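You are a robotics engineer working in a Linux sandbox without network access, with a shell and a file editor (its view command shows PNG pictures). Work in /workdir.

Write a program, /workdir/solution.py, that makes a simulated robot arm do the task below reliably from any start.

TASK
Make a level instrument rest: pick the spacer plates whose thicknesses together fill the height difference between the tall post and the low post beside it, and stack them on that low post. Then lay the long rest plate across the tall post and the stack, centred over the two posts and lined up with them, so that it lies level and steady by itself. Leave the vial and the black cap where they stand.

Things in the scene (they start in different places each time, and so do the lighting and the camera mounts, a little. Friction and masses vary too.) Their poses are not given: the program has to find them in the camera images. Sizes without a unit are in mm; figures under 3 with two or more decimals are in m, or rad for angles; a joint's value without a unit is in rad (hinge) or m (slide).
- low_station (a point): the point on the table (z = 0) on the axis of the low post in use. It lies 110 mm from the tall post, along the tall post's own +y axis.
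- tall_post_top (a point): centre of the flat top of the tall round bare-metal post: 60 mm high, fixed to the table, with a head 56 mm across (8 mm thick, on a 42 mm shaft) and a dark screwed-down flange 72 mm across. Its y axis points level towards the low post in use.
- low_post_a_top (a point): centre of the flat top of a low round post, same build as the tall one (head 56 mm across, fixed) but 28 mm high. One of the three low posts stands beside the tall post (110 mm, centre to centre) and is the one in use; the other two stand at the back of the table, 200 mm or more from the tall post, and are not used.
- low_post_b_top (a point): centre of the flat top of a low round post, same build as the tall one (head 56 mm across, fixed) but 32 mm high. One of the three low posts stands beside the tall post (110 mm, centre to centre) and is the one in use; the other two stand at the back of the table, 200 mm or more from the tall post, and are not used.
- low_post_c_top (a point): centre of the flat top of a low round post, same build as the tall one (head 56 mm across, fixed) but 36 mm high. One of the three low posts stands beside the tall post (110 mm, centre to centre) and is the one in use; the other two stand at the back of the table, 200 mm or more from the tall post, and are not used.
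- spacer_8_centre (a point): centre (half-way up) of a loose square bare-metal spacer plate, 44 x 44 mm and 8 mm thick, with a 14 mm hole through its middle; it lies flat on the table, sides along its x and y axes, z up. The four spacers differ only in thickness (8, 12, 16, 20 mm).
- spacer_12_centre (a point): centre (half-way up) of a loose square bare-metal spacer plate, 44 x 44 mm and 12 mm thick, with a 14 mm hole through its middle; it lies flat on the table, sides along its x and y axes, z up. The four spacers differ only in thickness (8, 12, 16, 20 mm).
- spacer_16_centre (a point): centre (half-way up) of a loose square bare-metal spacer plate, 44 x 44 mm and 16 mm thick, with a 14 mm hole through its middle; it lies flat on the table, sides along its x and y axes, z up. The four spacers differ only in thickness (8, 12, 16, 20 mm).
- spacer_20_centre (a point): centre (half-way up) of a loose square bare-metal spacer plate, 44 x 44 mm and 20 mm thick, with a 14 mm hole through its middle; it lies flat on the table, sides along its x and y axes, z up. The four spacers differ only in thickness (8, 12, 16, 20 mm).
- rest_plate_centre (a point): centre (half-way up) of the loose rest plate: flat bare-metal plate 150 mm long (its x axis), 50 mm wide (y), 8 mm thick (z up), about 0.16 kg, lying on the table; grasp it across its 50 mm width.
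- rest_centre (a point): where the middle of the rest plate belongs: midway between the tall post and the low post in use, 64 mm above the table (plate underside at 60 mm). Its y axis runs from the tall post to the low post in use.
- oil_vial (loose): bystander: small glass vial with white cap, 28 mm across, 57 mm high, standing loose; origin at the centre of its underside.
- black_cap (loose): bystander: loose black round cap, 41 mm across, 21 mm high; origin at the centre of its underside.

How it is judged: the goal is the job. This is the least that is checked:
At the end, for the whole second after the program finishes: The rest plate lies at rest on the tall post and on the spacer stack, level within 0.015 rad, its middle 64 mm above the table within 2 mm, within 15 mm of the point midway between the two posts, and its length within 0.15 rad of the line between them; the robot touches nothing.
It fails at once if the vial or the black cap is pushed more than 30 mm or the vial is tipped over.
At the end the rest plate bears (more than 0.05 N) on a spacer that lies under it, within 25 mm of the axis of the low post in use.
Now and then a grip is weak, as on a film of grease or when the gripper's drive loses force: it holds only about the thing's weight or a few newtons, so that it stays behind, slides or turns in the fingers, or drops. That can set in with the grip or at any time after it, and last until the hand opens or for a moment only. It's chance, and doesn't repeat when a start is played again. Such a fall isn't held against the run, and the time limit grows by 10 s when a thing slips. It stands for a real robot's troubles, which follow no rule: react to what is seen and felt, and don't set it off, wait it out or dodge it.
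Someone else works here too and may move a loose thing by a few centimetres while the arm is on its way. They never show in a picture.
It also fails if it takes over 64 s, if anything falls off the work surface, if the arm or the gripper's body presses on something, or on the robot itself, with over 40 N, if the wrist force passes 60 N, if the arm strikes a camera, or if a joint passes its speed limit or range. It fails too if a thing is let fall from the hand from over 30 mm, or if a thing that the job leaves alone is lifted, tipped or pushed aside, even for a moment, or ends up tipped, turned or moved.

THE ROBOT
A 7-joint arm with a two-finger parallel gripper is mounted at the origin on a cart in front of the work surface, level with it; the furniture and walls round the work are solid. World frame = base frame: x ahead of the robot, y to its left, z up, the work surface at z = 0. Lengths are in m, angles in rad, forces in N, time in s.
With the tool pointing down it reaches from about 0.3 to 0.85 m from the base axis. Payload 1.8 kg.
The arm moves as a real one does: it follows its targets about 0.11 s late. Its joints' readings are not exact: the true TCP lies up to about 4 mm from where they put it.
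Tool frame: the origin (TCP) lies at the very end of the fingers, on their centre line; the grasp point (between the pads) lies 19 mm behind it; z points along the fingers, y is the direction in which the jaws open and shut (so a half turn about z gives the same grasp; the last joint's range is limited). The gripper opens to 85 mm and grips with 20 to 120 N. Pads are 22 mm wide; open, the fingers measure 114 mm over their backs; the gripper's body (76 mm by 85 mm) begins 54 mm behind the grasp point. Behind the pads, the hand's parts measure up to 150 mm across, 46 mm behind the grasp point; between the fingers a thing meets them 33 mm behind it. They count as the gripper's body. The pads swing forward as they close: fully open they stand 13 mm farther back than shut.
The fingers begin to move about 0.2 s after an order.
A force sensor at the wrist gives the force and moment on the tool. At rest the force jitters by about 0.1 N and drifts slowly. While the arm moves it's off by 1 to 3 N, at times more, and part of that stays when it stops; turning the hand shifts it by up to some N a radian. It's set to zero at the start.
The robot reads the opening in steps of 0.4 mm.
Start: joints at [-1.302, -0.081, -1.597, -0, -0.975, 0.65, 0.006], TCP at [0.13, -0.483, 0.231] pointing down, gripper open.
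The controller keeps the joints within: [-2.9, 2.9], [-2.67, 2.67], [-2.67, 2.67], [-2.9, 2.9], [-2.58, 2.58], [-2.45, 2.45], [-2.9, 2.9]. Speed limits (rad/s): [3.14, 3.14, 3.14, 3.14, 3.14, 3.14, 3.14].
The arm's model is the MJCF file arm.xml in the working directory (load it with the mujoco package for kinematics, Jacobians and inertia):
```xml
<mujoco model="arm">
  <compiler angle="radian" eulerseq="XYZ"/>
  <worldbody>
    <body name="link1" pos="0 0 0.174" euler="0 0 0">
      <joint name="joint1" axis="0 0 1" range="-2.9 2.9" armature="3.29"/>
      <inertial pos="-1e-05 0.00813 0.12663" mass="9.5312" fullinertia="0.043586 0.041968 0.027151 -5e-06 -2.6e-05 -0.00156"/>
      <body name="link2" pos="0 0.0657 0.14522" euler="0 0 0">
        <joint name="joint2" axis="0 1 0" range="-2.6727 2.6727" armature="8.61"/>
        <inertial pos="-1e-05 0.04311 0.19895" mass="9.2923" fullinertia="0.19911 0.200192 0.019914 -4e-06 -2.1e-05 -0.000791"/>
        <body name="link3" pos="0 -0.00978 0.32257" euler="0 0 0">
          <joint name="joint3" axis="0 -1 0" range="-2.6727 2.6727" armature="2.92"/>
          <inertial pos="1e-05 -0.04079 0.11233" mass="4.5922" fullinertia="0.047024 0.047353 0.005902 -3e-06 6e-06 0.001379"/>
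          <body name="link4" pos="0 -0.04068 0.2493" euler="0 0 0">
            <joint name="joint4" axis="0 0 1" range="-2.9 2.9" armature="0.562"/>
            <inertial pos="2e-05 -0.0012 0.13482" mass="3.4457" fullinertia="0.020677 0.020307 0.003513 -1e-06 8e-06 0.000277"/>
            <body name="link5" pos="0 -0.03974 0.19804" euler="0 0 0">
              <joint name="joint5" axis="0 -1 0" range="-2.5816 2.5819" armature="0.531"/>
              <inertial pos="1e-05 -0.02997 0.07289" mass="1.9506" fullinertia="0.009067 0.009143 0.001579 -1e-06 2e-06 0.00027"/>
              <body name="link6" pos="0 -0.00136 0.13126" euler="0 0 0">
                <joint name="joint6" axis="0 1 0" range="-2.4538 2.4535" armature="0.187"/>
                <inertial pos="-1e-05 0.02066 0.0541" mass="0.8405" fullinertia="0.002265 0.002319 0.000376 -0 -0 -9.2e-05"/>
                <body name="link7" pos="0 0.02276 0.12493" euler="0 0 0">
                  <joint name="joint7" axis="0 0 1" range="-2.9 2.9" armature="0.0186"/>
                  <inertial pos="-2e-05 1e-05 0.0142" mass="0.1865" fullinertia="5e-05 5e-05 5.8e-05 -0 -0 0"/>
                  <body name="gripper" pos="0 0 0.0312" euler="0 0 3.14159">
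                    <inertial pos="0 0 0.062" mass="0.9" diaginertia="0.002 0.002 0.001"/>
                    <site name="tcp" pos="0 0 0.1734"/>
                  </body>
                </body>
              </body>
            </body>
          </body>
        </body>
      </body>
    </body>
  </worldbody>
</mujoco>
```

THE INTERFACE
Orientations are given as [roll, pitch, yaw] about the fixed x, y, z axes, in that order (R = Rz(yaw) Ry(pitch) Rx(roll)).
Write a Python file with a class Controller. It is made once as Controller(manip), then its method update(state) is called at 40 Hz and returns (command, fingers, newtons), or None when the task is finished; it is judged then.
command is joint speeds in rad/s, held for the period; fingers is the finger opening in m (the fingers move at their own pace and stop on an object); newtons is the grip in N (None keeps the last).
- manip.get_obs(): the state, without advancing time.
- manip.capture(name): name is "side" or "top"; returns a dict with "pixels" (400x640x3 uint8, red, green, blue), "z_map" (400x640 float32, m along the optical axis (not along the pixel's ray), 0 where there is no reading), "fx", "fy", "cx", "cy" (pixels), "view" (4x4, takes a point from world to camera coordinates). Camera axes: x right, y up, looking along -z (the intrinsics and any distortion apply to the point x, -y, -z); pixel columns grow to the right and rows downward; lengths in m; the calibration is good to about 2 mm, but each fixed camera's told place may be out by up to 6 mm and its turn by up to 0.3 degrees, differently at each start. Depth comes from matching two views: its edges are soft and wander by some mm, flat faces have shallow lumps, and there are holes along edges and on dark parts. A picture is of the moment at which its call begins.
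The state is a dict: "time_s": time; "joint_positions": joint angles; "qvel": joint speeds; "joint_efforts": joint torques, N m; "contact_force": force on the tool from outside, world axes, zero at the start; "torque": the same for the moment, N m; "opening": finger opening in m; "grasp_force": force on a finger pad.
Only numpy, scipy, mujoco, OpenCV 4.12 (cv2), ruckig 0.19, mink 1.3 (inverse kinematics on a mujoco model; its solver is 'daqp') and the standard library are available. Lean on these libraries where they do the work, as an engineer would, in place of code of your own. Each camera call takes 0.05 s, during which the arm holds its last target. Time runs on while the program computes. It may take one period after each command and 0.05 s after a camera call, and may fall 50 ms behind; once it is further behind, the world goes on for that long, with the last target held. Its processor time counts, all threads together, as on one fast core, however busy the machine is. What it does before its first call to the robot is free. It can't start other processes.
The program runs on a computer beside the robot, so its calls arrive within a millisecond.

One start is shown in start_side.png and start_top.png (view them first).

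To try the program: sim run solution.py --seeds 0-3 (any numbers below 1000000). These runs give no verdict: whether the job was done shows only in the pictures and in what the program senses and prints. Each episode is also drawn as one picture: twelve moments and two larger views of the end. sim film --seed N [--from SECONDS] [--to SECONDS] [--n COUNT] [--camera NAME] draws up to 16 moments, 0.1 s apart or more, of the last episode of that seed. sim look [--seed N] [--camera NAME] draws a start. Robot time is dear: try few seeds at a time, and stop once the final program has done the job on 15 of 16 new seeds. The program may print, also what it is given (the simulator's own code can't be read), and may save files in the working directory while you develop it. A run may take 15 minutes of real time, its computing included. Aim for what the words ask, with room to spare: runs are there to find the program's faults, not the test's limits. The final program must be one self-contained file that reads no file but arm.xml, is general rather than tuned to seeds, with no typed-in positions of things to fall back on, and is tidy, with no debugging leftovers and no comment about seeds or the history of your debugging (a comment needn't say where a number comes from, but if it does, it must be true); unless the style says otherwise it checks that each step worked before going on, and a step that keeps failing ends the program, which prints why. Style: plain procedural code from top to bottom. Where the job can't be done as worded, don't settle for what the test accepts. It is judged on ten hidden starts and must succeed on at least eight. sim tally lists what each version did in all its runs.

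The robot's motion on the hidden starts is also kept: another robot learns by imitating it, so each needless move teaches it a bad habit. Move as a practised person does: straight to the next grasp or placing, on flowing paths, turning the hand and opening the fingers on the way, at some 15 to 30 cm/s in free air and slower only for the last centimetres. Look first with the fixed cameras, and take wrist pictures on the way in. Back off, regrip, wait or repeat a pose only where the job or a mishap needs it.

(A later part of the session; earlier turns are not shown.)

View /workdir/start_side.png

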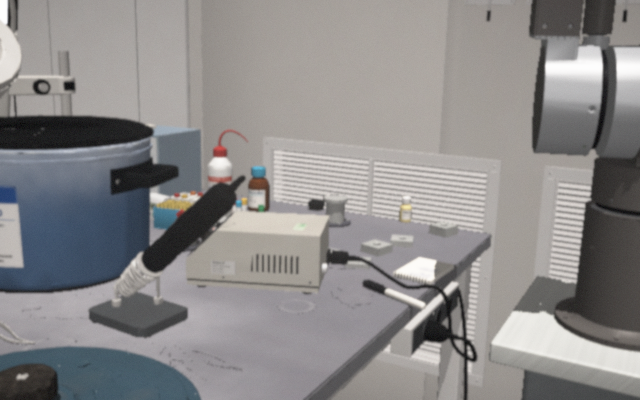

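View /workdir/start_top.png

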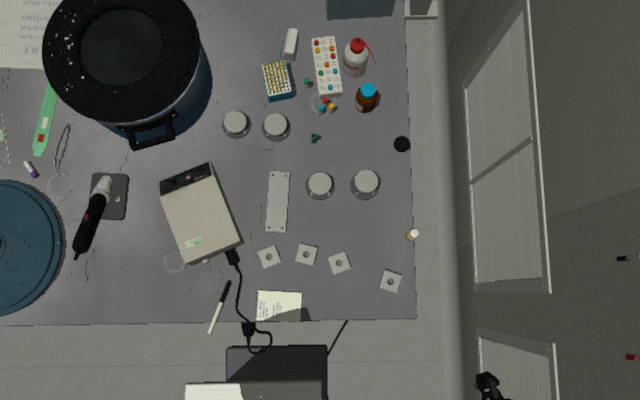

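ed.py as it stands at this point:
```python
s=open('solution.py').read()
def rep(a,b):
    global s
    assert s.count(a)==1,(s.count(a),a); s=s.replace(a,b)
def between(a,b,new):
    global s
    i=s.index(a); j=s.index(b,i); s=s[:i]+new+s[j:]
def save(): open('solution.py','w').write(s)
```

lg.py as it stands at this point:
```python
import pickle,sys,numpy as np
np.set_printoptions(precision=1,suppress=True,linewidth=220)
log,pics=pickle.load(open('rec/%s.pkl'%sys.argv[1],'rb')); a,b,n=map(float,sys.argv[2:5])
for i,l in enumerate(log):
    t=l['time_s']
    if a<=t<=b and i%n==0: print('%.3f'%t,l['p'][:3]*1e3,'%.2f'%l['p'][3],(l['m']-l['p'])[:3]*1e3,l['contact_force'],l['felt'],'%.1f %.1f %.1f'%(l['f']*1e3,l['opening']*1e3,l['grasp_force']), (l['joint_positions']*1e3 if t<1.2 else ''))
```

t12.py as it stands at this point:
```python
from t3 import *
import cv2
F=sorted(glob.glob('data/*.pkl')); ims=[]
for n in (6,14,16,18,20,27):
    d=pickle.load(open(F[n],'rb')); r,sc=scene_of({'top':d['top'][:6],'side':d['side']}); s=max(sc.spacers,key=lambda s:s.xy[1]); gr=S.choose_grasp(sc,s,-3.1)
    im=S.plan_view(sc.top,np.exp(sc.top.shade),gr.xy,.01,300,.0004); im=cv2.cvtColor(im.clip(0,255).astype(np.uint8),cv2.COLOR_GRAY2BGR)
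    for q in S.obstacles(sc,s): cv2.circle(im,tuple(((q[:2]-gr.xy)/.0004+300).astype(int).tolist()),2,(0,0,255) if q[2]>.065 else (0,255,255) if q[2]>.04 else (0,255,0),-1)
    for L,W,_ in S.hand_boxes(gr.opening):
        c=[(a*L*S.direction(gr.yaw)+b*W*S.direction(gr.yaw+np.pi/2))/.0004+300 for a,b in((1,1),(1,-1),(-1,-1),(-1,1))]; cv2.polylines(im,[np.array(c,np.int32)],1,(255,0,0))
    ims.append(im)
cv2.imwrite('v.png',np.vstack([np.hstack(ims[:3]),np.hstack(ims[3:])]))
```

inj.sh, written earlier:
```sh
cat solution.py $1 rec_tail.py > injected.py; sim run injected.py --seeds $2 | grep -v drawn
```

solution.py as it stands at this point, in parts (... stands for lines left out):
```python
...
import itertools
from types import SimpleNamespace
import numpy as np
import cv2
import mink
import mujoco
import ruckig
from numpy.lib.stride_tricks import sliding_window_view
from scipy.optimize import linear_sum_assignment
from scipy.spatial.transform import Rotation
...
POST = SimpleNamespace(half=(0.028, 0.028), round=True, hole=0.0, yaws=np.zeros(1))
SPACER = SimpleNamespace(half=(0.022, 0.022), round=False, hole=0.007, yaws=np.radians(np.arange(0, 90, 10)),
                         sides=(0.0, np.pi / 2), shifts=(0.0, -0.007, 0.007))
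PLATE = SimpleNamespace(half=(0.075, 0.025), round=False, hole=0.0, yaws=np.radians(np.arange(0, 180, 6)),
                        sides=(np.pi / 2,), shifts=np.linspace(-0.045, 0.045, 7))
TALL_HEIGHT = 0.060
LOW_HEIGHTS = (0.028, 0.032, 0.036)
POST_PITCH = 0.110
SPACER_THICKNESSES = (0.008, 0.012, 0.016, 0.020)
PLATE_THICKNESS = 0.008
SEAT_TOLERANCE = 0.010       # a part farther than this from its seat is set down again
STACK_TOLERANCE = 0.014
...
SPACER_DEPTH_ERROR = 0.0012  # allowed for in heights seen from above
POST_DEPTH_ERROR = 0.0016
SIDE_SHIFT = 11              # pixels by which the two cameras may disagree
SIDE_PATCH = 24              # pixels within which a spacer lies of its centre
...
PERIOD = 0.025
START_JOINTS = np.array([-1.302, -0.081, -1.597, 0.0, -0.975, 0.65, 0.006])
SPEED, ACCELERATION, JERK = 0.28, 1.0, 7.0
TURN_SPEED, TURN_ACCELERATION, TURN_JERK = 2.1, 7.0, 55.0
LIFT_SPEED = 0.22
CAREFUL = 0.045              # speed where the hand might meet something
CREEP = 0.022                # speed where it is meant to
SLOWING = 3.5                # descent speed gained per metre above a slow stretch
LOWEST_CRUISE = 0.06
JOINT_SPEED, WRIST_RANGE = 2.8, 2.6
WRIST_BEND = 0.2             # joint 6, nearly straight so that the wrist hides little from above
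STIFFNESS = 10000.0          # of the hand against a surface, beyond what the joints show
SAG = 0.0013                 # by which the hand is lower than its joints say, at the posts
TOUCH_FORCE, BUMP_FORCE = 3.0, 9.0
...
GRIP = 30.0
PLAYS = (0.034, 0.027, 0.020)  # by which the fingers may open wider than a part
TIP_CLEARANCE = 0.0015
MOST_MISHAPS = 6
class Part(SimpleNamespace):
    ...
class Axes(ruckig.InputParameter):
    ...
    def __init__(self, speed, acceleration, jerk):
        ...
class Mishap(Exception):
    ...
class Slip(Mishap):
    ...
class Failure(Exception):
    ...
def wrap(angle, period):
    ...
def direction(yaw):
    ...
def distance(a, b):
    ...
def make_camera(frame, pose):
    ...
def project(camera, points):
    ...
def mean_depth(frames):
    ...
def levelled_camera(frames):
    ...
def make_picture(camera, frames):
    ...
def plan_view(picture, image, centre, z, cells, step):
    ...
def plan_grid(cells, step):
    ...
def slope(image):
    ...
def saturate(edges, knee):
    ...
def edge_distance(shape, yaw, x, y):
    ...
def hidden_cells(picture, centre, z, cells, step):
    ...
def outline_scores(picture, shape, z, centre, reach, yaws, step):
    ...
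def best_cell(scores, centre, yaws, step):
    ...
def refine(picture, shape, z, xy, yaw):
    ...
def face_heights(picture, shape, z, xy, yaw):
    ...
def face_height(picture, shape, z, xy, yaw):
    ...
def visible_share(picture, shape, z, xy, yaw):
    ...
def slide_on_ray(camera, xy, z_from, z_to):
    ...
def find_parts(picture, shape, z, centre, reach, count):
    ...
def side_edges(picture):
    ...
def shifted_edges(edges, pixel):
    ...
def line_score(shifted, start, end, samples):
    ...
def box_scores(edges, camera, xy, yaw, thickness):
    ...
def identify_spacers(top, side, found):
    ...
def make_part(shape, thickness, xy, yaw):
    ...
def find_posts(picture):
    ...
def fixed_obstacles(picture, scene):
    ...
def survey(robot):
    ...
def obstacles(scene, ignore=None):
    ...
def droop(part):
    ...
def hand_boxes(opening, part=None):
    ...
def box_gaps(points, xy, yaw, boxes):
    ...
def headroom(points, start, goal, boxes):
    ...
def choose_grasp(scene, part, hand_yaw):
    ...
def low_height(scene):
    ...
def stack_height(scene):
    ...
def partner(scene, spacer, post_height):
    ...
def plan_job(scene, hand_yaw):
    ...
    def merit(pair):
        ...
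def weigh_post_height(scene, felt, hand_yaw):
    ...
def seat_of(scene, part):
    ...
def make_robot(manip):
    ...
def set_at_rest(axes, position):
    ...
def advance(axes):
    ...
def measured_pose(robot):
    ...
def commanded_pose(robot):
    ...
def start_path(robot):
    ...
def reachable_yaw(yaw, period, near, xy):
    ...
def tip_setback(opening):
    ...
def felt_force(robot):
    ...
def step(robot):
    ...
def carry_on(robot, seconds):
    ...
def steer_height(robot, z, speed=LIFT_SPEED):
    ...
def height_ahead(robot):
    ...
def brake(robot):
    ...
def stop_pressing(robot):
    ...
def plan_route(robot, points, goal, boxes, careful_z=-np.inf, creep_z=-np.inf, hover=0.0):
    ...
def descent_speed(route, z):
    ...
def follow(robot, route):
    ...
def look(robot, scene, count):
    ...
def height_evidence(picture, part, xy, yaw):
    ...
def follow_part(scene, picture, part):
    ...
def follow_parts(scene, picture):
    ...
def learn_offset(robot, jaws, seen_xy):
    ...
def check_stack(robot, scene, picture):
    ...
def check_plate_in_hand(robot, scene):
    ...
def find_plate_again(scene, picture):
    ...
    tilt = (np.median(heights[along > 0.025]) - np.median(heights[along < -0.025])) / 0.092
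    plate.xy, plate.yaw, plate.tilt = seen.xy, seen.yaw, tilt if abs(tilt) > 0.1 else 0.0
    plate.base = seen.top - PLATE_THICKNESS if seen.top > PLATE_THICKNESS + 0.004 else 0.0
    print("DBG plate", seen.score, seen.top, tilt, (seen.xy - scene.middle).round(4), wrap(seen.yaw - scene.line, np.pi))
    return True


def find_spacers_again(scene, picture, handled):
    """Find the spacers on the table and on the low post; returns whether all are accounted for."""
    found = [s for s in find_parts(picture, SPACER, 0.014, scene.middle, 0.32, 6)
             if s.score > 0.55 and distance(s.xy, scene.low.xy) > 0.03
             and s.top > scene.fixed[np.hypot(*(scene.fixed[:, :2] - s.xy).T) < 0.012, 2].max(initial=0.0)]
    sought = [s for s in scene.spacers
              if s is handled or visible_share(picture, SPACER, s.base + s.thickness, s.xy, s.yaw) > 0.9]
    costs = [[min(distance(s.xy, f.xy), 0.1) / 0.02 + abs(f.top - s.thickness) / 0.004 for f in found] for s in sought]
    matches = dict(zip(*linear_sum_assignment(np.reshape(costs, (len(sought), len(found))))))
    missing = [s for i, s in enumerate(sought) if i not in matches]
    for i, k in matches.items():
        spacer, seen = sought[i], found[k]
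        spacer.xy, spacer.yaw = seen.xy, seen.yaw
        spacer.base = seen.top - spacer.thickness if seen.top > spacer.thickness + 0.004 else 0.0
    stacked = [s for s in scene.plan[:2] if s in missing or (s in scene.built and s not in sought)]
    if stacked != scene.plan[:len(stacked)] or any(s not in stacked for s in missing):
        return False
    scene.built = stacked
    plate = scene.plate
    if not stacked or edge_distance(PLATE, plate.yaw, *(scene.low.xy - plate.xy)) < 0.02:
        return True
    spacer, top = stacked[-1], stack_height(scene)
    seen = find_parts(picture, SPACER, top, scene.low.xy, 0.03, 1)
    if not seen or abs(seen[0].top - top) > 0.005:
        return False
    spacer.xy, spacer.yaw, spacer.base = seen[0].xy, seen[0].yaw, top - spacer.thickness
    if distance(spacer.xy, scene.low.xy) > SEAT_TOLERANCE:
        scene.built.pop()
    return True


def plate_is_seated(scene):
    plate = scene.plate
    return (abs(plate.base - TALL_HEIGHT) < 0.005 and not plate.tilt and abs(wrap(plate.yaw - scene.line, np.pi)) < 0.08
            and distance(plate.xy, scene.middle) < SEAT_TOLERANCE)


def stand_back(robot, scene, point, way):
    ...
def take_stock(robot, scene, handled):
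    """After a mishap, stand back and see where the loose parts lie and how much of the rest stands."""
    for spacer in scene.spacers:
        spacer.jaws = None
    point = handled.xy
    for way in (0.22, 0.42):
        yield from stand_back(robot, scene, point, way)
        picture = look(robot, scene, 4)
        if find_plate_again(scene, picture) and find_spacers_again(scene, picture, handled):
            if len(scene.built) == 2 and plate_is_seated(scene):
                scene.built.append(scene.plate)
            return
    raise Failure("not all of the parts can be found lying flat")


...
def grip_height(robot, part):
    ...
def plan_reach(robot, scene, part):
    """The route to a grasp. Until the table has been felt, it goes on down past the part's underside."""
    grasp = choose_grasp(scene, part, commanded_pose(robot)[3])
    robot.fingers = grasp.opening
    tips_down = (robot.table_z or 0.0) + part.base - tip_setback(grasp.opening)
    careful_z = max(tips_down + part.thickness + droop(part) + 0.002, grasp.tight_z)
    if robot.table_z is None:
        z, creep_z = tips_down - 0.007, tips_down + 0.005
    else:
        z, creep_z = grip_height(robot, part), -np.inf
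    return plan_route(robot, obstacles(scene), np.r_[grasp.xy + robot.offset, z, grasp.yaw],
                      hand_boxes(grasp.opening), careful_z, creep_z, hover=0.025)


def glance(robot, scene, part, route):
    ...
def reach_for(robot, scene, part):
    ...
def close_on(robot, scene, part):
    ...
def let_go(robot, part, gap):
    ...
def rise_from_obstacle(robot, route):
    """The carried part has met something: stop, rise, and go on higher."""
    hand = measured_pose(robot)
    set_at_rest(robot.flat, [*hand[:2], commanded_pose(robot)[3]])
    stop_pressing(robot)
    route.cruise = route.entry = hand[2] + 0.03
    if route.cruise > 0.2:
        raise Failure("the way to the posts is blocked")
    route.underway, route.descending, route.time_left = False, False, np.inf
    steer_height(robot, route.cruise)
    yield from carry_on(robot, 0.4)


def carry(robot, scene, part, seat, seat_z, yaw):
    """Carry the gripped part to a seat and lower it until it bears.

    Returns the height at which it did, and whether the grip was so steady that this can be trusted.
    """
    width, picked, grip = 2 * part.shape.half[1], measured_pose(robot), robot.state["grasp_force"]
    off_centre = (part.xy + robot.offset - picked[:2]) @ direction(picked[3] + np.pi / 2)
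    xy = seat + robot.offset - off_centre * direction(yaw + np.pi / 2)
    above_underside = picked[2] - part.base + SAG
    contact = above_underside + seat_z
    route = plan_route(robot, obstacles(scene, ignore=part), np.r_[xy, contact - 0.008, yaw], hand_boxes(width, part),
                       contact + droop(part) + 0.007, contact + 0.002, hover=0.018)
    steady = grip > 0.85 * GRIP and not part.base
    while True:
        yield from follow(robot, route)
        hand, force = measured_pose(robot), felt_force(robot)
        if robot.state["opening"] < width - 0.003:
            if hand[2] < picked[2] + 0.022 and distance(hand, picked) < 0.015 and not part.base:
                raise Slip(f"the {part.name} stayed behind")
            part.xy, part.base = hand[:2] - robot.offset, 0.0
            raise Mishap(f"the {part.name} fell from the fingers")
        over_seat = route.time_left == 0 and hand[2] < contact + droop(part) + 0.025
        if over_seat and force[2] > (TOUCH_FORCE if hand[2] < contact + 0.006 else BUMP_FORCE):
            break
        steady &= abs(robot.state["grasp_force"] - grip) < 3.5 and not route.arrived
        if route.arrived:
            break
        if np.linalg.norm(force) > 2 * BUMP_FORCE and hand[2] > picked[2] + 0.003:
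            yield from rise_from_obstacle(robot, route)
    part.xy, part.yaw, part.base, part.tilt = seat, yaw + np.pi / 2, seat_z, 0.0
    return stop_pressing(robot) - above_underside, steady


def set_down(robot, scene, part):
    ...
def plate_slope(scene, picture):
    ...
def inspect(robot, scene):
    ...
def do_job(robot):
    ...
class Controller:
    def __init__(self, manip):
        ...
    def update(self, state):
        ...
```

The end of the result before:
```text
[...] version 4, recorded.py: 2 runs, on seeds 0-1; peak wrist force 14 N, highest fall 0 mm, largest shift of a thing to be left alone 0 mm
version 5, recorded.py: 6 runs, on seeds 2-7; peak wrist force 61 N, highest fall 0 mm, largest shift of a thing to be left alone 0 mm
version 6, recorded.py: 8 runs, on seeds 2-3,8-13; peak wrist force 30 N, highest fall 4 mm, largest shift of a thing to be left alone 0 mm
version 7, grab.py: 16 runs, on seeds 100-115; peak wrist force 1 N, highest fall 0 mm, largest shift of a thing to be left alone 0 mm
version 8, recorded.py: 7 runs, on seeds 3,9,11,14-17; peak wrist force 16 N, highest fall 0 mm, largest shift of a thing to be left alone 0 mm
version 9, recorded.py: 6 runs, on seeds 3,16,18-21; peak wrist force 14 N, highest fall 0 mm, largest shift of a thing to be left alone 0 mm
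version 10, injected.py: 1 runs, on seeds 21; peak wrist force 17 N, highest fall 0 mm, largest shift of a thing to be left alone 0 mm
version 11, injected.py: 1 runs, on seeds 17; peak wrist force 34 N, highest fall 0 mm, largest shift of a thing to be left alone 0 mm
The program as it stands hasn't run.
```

```bash
cd /workdir && cp solution.py sol_bak1.py && python3 - <<'EOF'
from ed import *
import ed
rep("contact - 0.008, yaw]", "contact - 0.013, yaw]")
rep("tips_down - 0.007, tips_down + 0.005", "tips_down - 0.011, tips_down + 0.005")
between("def find_spacers_again(", "def plate_is_seated(", '''def find_stack_again(scene, picture):
    """Count the spacers on the low post and see where the top one lies, unless the arm or the plate hides them."""
    tops = low_height(scene) + np.cumsum([0.0] + [spacer.thickness for spacer in scene.plan[:2]])
    if (visible_share(picture, POST, tops[1], scene.low.xy, 0.0) < 0.9
            or edge_distance(PLATE, scene.plate.yaw, *(scene.low.xy - scene.plate.xy)) < 0.02):
        return
    seen = [s for s in find_parts(picture, SPACER, tops[1], scene.low.xy, 0.03, 1) if s.score > 0.5]
    scene.built = scene.plan[:abs(tops - seen[0].top).argmin()] if seen else []
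    for spacer, base in zip(scene.built, tops):
        spacer.base = base
    if scene.built:
        scene.built[-1].xy, scene.built[-1].yaw = seen[0].xy, seen[0].yaw


def find_spacers_again(scene, picture, handled):
    """Find the spacers that are not on the low post; returns whether all are accounted for."""
    loose = [s for s in scene.spacers if s not in scene.built]
    hidden = [s for s in loose
              if s is not handled and not s.base and visible_share(picture, SPACER, s.thickness, s.xy, s.yaw) < 0.9]
    sought = [s for s in loose if s not in hidden]
    found = [s for s in find_parts(picture, SPACER, 0.014, scene.middle, 0.32, 6)
             if s.score > 0.55 and all(distance(s.xy, other.xy) > 0.03 for other in hidden + [scene.low])
             and s.top > scene.fixed[np.hypot(*(scene.fixed[:, :2] - s.xy).T) < 0.012, 2].max(initial=0.0)]
    if len(found) < len(sought):
        return False
    costs = [[min(distance(s.xy, f.xy), 0.1) / 0.02 + abs(f.top - s.thickness) / 0.004 for f in found] for s in sought]
    for i, k in zip(*linear_sum_assignment(np.reshape(costs, (len(sought), len(found))))):
        spacer, seen = sought[i], found[k]
        spacer.xy, spacer.yaw = seen.xy, seen.yaw
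        spacer.base = seen.top - spacer.thickness if seen.top > spacer.thickness + 0.004 else 0.0
    return True


''')
between("        if find_plate_again(scene, picture) and find_spacers_again", "    raise Failure(\"not all of the parts", '''        if not find_plate_again(scene, picture):
            continue
        find_stack_again(scene, picture)
        if find_spacers_again(scene, picture, handled):
            if len(scene.built) == 2 and plate_is_seated(scene):
                scene.built.append(scene.plate)
            elif scene.built and distance(scene.built[-1].xy, scene.low.xy) > SEAT_TOLERANCE:
                scene.built.pop()
            return
''')
rep("""    route.cruise = route.entry = hand[2] + 0.03
""", """    route.cruise = route.entry = max(hand[2] + 0.03, route.cruise + 0.015)
    route.careful_z = max(route.careful_z, hand[2] + 0.008)
""")
rep('"""The carried part has met something: stop, rise, and go on higher."""','"""The carried part has met something: stop, rise, go on higher, and come down slowly from that height."""')
save()
EOF
sh inj.sh inj_off.py 17
```

```text
seed 17: ran (25.05 s, 0.53 s of it while the program computed)
  peaks (forces smoothed over 0.04 s; joint_speed as a share of its limit): {'wrist_N': 11.64, 'joint_speed': 0.65}
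  printed:
    DBG 0.036 [-17.3  -8.1  -1.2] [('16 mm spacer', array([ 0.415, -0.332])), ('8 mm spacer', array([ 0.432, -0.037])), ('rest plate', array([ 0.594, -0.056]))]
    DBG 16 mm spacer set down -0.2 mm True
    DBG stack 0.6663307547569275 [0.001 0.016] -0.0004737813472747779
    At 7.5 s the 16 mm spacer lies off the middle of the low post.
    DBG plate 0.9325786232948303 0.007176630664616823 -0.00010621633 [-0.0178  0.2085] -1.413948159011976
    DBG 16 mm spacer set down -0.6 mm False
    DBG stack 0.6127097606658936 [-0.002 -0.002] -0.0016009349822998023
    DBG 8 mm spacer set down 1.0 mm True
    DBG stack 0.5477022528648376 [ 0.002 -0.003] -0.003051088601350782
    DBG stack 0.7946071624755859 [ 0.001 -0.002] -0.0015255934000015237
    DBG inhand 0.3288716673851013 0.4013605442176871 [0.001 0.002]
    DBG rest plate set down 0.2 mm True
    DBG plate 0.7783121466636658 0.06692264974117279 -0.01907041 [ 0.0022 -0.0001] 0.01024051061539688
    DBG level 0.010741705 [np.float32(0.068634555), np.float32(0.06745297)]
    The rest is built.
    REC rec/1449767.pkl offset [ 2.  -2.9] table_z 0.0025937905801658202
1 run
```

```bash
cd /workdir && python3 lg.py 1449767 17 25 6; ls -t pics | head -3; cat t3.py | head -20
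```

```text
17.100 [ 618.6 -209.7   55.9] -3.23 [0.5 0.8 4.3] [ 0.3  0.3 -0.4] [-0.   0.1  0.1] 32.0 42.4 30.5 
17.250 [ 618.6 -209.7   57. ] -3.23 [0.2 0.5 0.1] [-1.   1.5  4.2] [-1.   1.1  4.4] 78.0 42.4 31.2 
17.450 [ 618.6 -209.7   57. ] -3.23 [ 0.7  0.3 -0.3] [ 0.7 -0.3  0.3] [ 1.1 -1.  -0.3] 78.0 44.7 0.0 
17.600 [ 618.6 -209.7   60.9] -3.23 [ 0.7  0.3 -4.6] [0.7 0.2 0.4] [ 0.9 -0.4  0.2] 84.0 66.6 0.0 
17.750 [ 617.2 -207.4   77. ] -3.21 [ -3.1  -0.3 -19.8] [-0.2  0.5 -1.2] [-0.1  0.  -1.1] 84.0 83.9 0.0 
17.900 [ 614.3 -189.8   87.2] -3.06 [ -0.3 -17.9 -12.2] [-0.1 -0.6  0.1] [-0.2 -0.9  0.4] 84.0 83.9 0.0 
18.050 [ 611.3 -165.3   87.6] -2.78 [  5.5 -26.8   3.5] [ 1.6 -0.2  0.5] [ 1.2 -0.1  0.5] 84.0 83.9 0.0 
18.200 [ 608.4 -140.7   87.6] -2.47 [  1.8 -25.3   2.2] [-0.  -1.3 -0.4] [-0.5 -1.  -0.5] 84.0 83.9 0.0 
18.350 [ 605.5 -116.2   87.6] -2.15 [  2.4 -25.1   2.6] [0.3 0.3 0. ] [-0.   0.5  0. ] 84.0 83.9 0.0 
18.500 [602.5 -91.7  87.6] -1.84 [  2.6 -25.1   2.7] [-0.7  0.2  1.1] [-0.7  0.3  1. ] 84.0 83.9 0.0 
18.650 [599.6 -67.8  83.7] -1.59 [  2.9 -24.4   6.7] [-0.2 -0.8  0.6] [-0.2 -0.6  0.4] 84.0 83.9 0.0 
18.800 [596.7 -55.9  61.2] -1.50 [  4.7 -13.1  24.4] [-0.9 -0.2  1. ] [-0.4  0.   0.3] 84.0 83.9 0.0 
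19.000 [596.3 -55.4  29.3] -1.50 [ 3.1 -4.  33.3] [-0.8 -0.4  1.8] [-0.1 -0.3  1.4] 84.0 83.9 0.0 
19.150 [596.3 -55.4   9.7] -1.50 [ 2.1 -3.4 22.3] [ 0.4 -0.6 -0.6] [ 0.6 -0.4 -0.7] 84.0 83.9 0.0 
19.300 [596.3 -55.4   2.2] -1.50 [ 1.  -2.9 10.1] [-0.8 -0.3  0.1] [-0.4 -0.   0.3] 84.0 83.9 0.0 
19.550 [596.3 -55.4   1. ] -1.50 [ 0.4 -1.   1.7] [-0.6 -0.4 -0.4] [-0.2 -0.2 -0.2] 38.0 83.9 0.0 
19.700 [596.3 -55.4   1. ] -1.50 [ 0.7 -0.5  1.4] [-0.3 -0.3  0.1] [ 0.  -0.   0.2] 38.0 68.1 0.0 
19.850 [596.3 -55.4   1. ] -1.50 [ 0.7 -1.   1.5] [-1.2 -1.  -0.5] [-0.8 -0.4 -0.5] 38.0 48.9 31.5 
20.050 [596.3 -55.4   4.9] -1.50 [ 1.2 -0.5 -2.6] [-0.  -1.9  3.7] [ 0.1 -1.   3. ] 38.0 48.9 31.6 
20.200 [597.5 -57.7  27.4] -1.48 [ -2.8   2.2 -24.9] [ 2.9 -0.  -1.9] [ 2.6  0.9 -2.8] 38.0 48.9 31.2 
20.350 [599.9 -77.   59.9] -1.34 [-10.4  21.8 -36.9] [ 0.1  1.2 -2.2] [ 0.4  1.4 -2.3] 38.0 48.9 31.3 
20.500 [ 602.3 -115.2   84. ] -1.10 [ -5.7  38.9 -25.6] [-1.2  0.6 -1.1] [-1.   0.4 -0.7] 38.0 48.9 31.3 
20.650 [ 604.7 -157.    89.1] -0.85 [-2.  40.9 -4.4] [ 0.3 -0.1  0.8] [ 0.5 -0.1  1. ] 38.0 48.9 31.3 
20.800 [ 607.  -198.9   89.1] -0.61 [-3.5 41.1 -1.7] [-0.9 -0.9  0. ] [-0.8 -0.5  0.3] 38.0 48.9 31.3 
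20.950 [ 609.4 -240.3   89.1] -0.36 [-4.1 41.  -3. ] [-0.3 -0.7 -1.3] [-0.1 -0.  -0.6] 38.0 48.9 31.3 
21.100 [ 611.8 -270.6   89.1] -0.15 [-3.8 30.2 -3.2] [ 0.2 -2.  -1.7] [ 0.1 -0.9 -0.8] 38.0 48.9 31.3 
21.250 [ 614.1 -279.6   83.5] -0.08 [-4.  10.9  1.2] [-0.4 -1.7 -1.3] [-0.4 -0.  -0.1] 38.0 48.9 31.3 
21.400 [ 614.3 -279.8   71.7] -0.08 [-3.8  5.2  6.9] [-1.9 -0.4 -1.3] [-1.8  1.2 -0.3] 38.0 48.9 31.3 
21.550 [ 614.3 -279.8   67.3] -0.08 [1.  2.9 4.8] [ 0.6 -0.9 -1.3] [ 0.6  0.2 -0.1] 38.0 48.9 31.3 
21.700 [ 614.3 -279.8   64. ] -0.08 [0.1 1.8 3.5] [-0.2 -0.6 -1.6] [-0.2  0.3 -0.2] 38.0 48.9 31.3 
21.850 [ 614.3 -279.8   60.7] -0.08 [0.1 0.8 3.6] [-0.2 -0.7 -1.5] [-0.1  0.1 -0.1] 38.0 48.9 31.3 
22.050 [ 614.3 -279.8   62.5] -0.08 [-0.   0.6  0. ] [-1.1  0.5  6.5] [-0.7  0.9  7.3] 84.0 48.9 32.1 
22.200 [ 614.3 -279.8   62.7] -0.08 [-0.1  0.5 -1.4] [ 0.4 -0.8 -0.4] [ 0.6 -0.4 -0.2] 84.0 58.1 0.0 
22.350 [ 614.2 -279.8   71.3] -0.08 [ 0.2  0.3 -9. ] [ 0.2 -0.9  0.5] [ 0.3 -0.4  0.6] 84.0 78.9 0.0 
22.500 [ 608.  -285.1   90.6] -0.08 [  1.7   7.5 -22.9] [-0.1 -0.9 -0.6] [ 0.  -0.3 -0.1] 84.0 83.9 0.0 
22.650 [ 581.5 -296.2   99.8] -0.08 [24.  10.8 -9.5] [ 0.7  0.7 -0.3] [0.4 1.  0.1] 84.0 83.9 0.0 
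22.800 [ 542.7 -307.4  100. ] -0.08 [36.2  8.3  4.6] [ 1.1 -0.5  0.7] [0.4 0.1 0.4] 84.0 83.9 0.0 
22.950 [ 503.2 -318.5  100. ] -0.08 [35.   8.6  4.3] [-0.3 -0.6 -0.3] [-0.4 -0.2 -0.3] 84.0 83.9 0.0 
23.100 [ 464.2 -329.7  100. ] -0.08 [34.7  8.3  5. ] [-0.7  0.  -0.9] [-0.7  0.4 -0.9] 84.0 83.9 0.0 
23.250 [ 437.  -340.8  100. ] -0.08 [23.7  8.2  5.5] [-0.1 -0.8  0.3] [-0.2 -0.2  0.1] 84.0 83.9 0.0 
23.400 [ 430.2 -346.6  100. ] -0.08 [6.2 2.7 5.9] [-0.8 -0.6  0.9] [-0.2 -0.1  0.7] 84.0 83.9 0.0 
film_55_17.png
part_2_17.png
film_54_17.png
import pickle,time,glob,numpy as np
import solution as S
class M:
    def __init__(s,d): s.d={k:list(d[k]) for k in('top','side')}
    def capture(s,n): return s.d[n].pop(0)
def scene_of(d):
    r=S.make_robot(M(d)); return r,S.survey(r)
    try:
        while 1: next(g)
    except StopIteration as e: return r,e.value
if __name__=='__main__':
  for f in sorted(glob.glob('data/g*.pkl')):
    d=pickle.load(open(f,'rb')); t=time.time(); r,sc=scene_of(d); print(f,'%.2f'%(time.time()-t),sc.low_height,sc.low.top,len(sc.fixed))
    for s in sorted(sc.spacers,key=lambda s:-s.xy[1])+[sc.plate]:
        g=S.choose_grasp(sc,s,-np.pi); print('  ',s.name,s.xy.round(3),'%.2f'%s.yaw,'grasp %.2f open %.3f clear %.3f shift %.3f'%(g.yaw,g.opening,g.clearance,S.distance(g.xy,s.xy)))
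```

View /workdir/pics/film_55_17.png

```bash
cd /workdir && cat > t12.py <<'EOF'
import numpy as np, sys, solution as S, t4, t3, pickle
import inspect
print(inspect.getsource(t4.load))
EOF
python3 t12.py; cat pv.py
```

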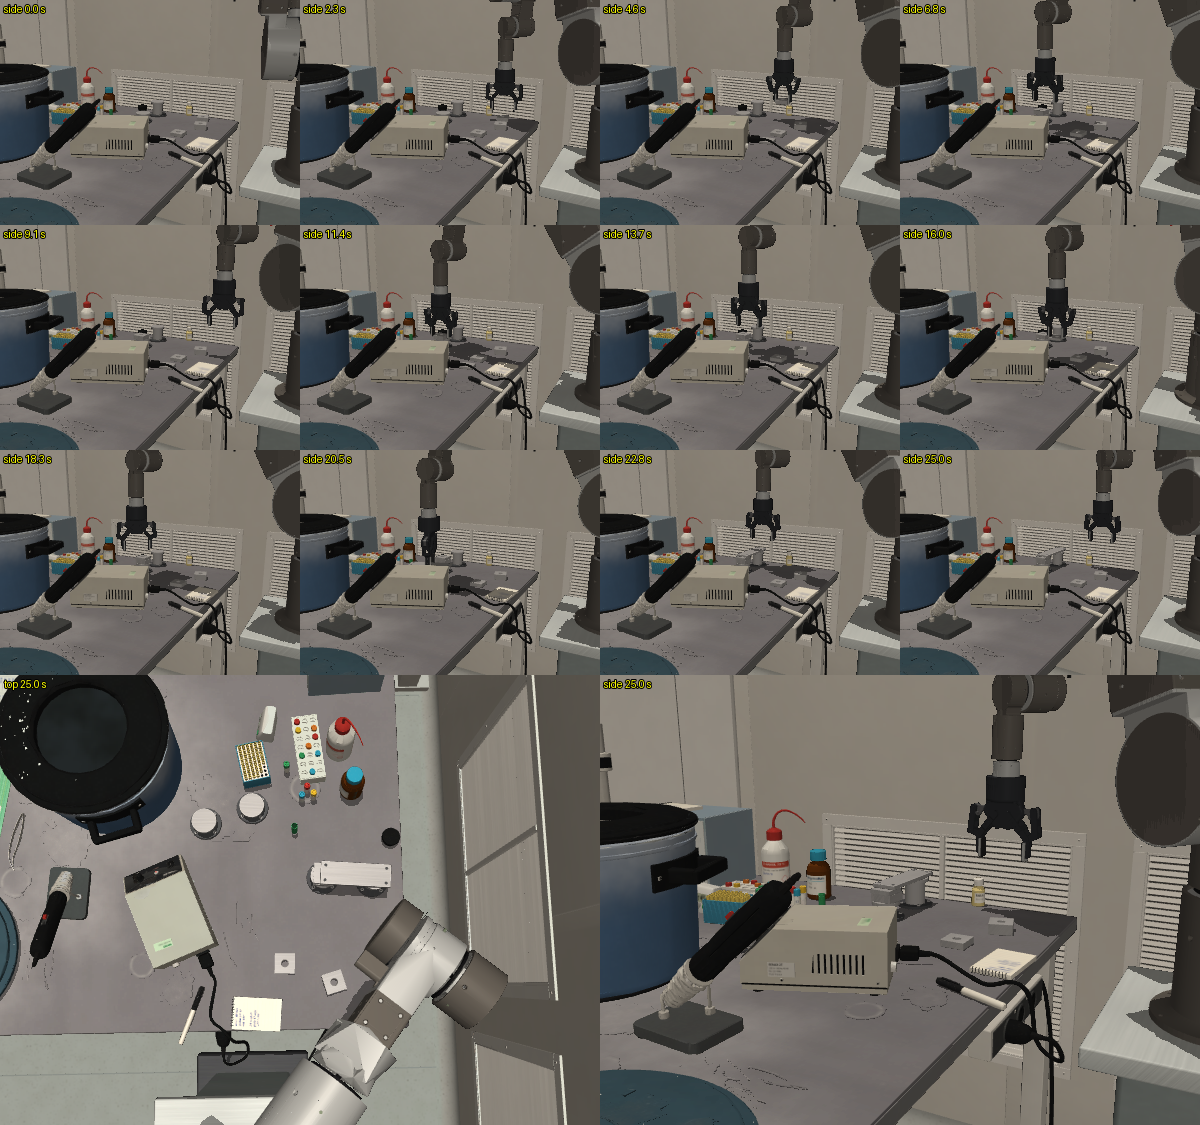

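```text
def load(f):
    log,pics=pickle.load(open(f,'rb'))
    for p in pics:
        if p[2]['z_map'].dtype==np.uint16: p[2]['z_map']=p[2]['z_map'].astype(np.float32)/2e4
    r,sc=scene_of({'top':[p[2] for p in pics[:6]],'side':[p[2] for p in pics[6:8]]}); return log,pics,r,sc

import pickle,sys,numpy as np,cv2,mock
rows=[]
for n in sys.argv[1:]:
    log,pics=pickle.load(open('rec/%s.pkl'%n,'rb')); mock.plot(log,'v1.png') if n==sys.argv[1] else 0
    ims=[]; last=(None,-9)
    for nm,o,f in pics[8:]:
        if nm==last[0] and o['time_s']-last[1]<.11: last=(nm,o['time_s']); continue
        last=(nm,o['time_s'])
        im=f['pixels'][110:290,220:400] if nm=='top' else f['pixels'][140:300,320:480]
        im=cv2.resize(im[...,::-1],(460,460),interpolation=cv2.INTER_CUBIC); cv2.putText(im,'%s %.2f'%(n,o['time_s']),(5,20),0,.7,(0,255,255),2); ims.append(im)
    while len(ims)%4: ims.append(ims[0]*0)
    rows+=[np.hstack(ims[i:i+4]) for i in range(0,len(ims),4)]
cv2.imwrite('v.png',np.vstack(rows))
```

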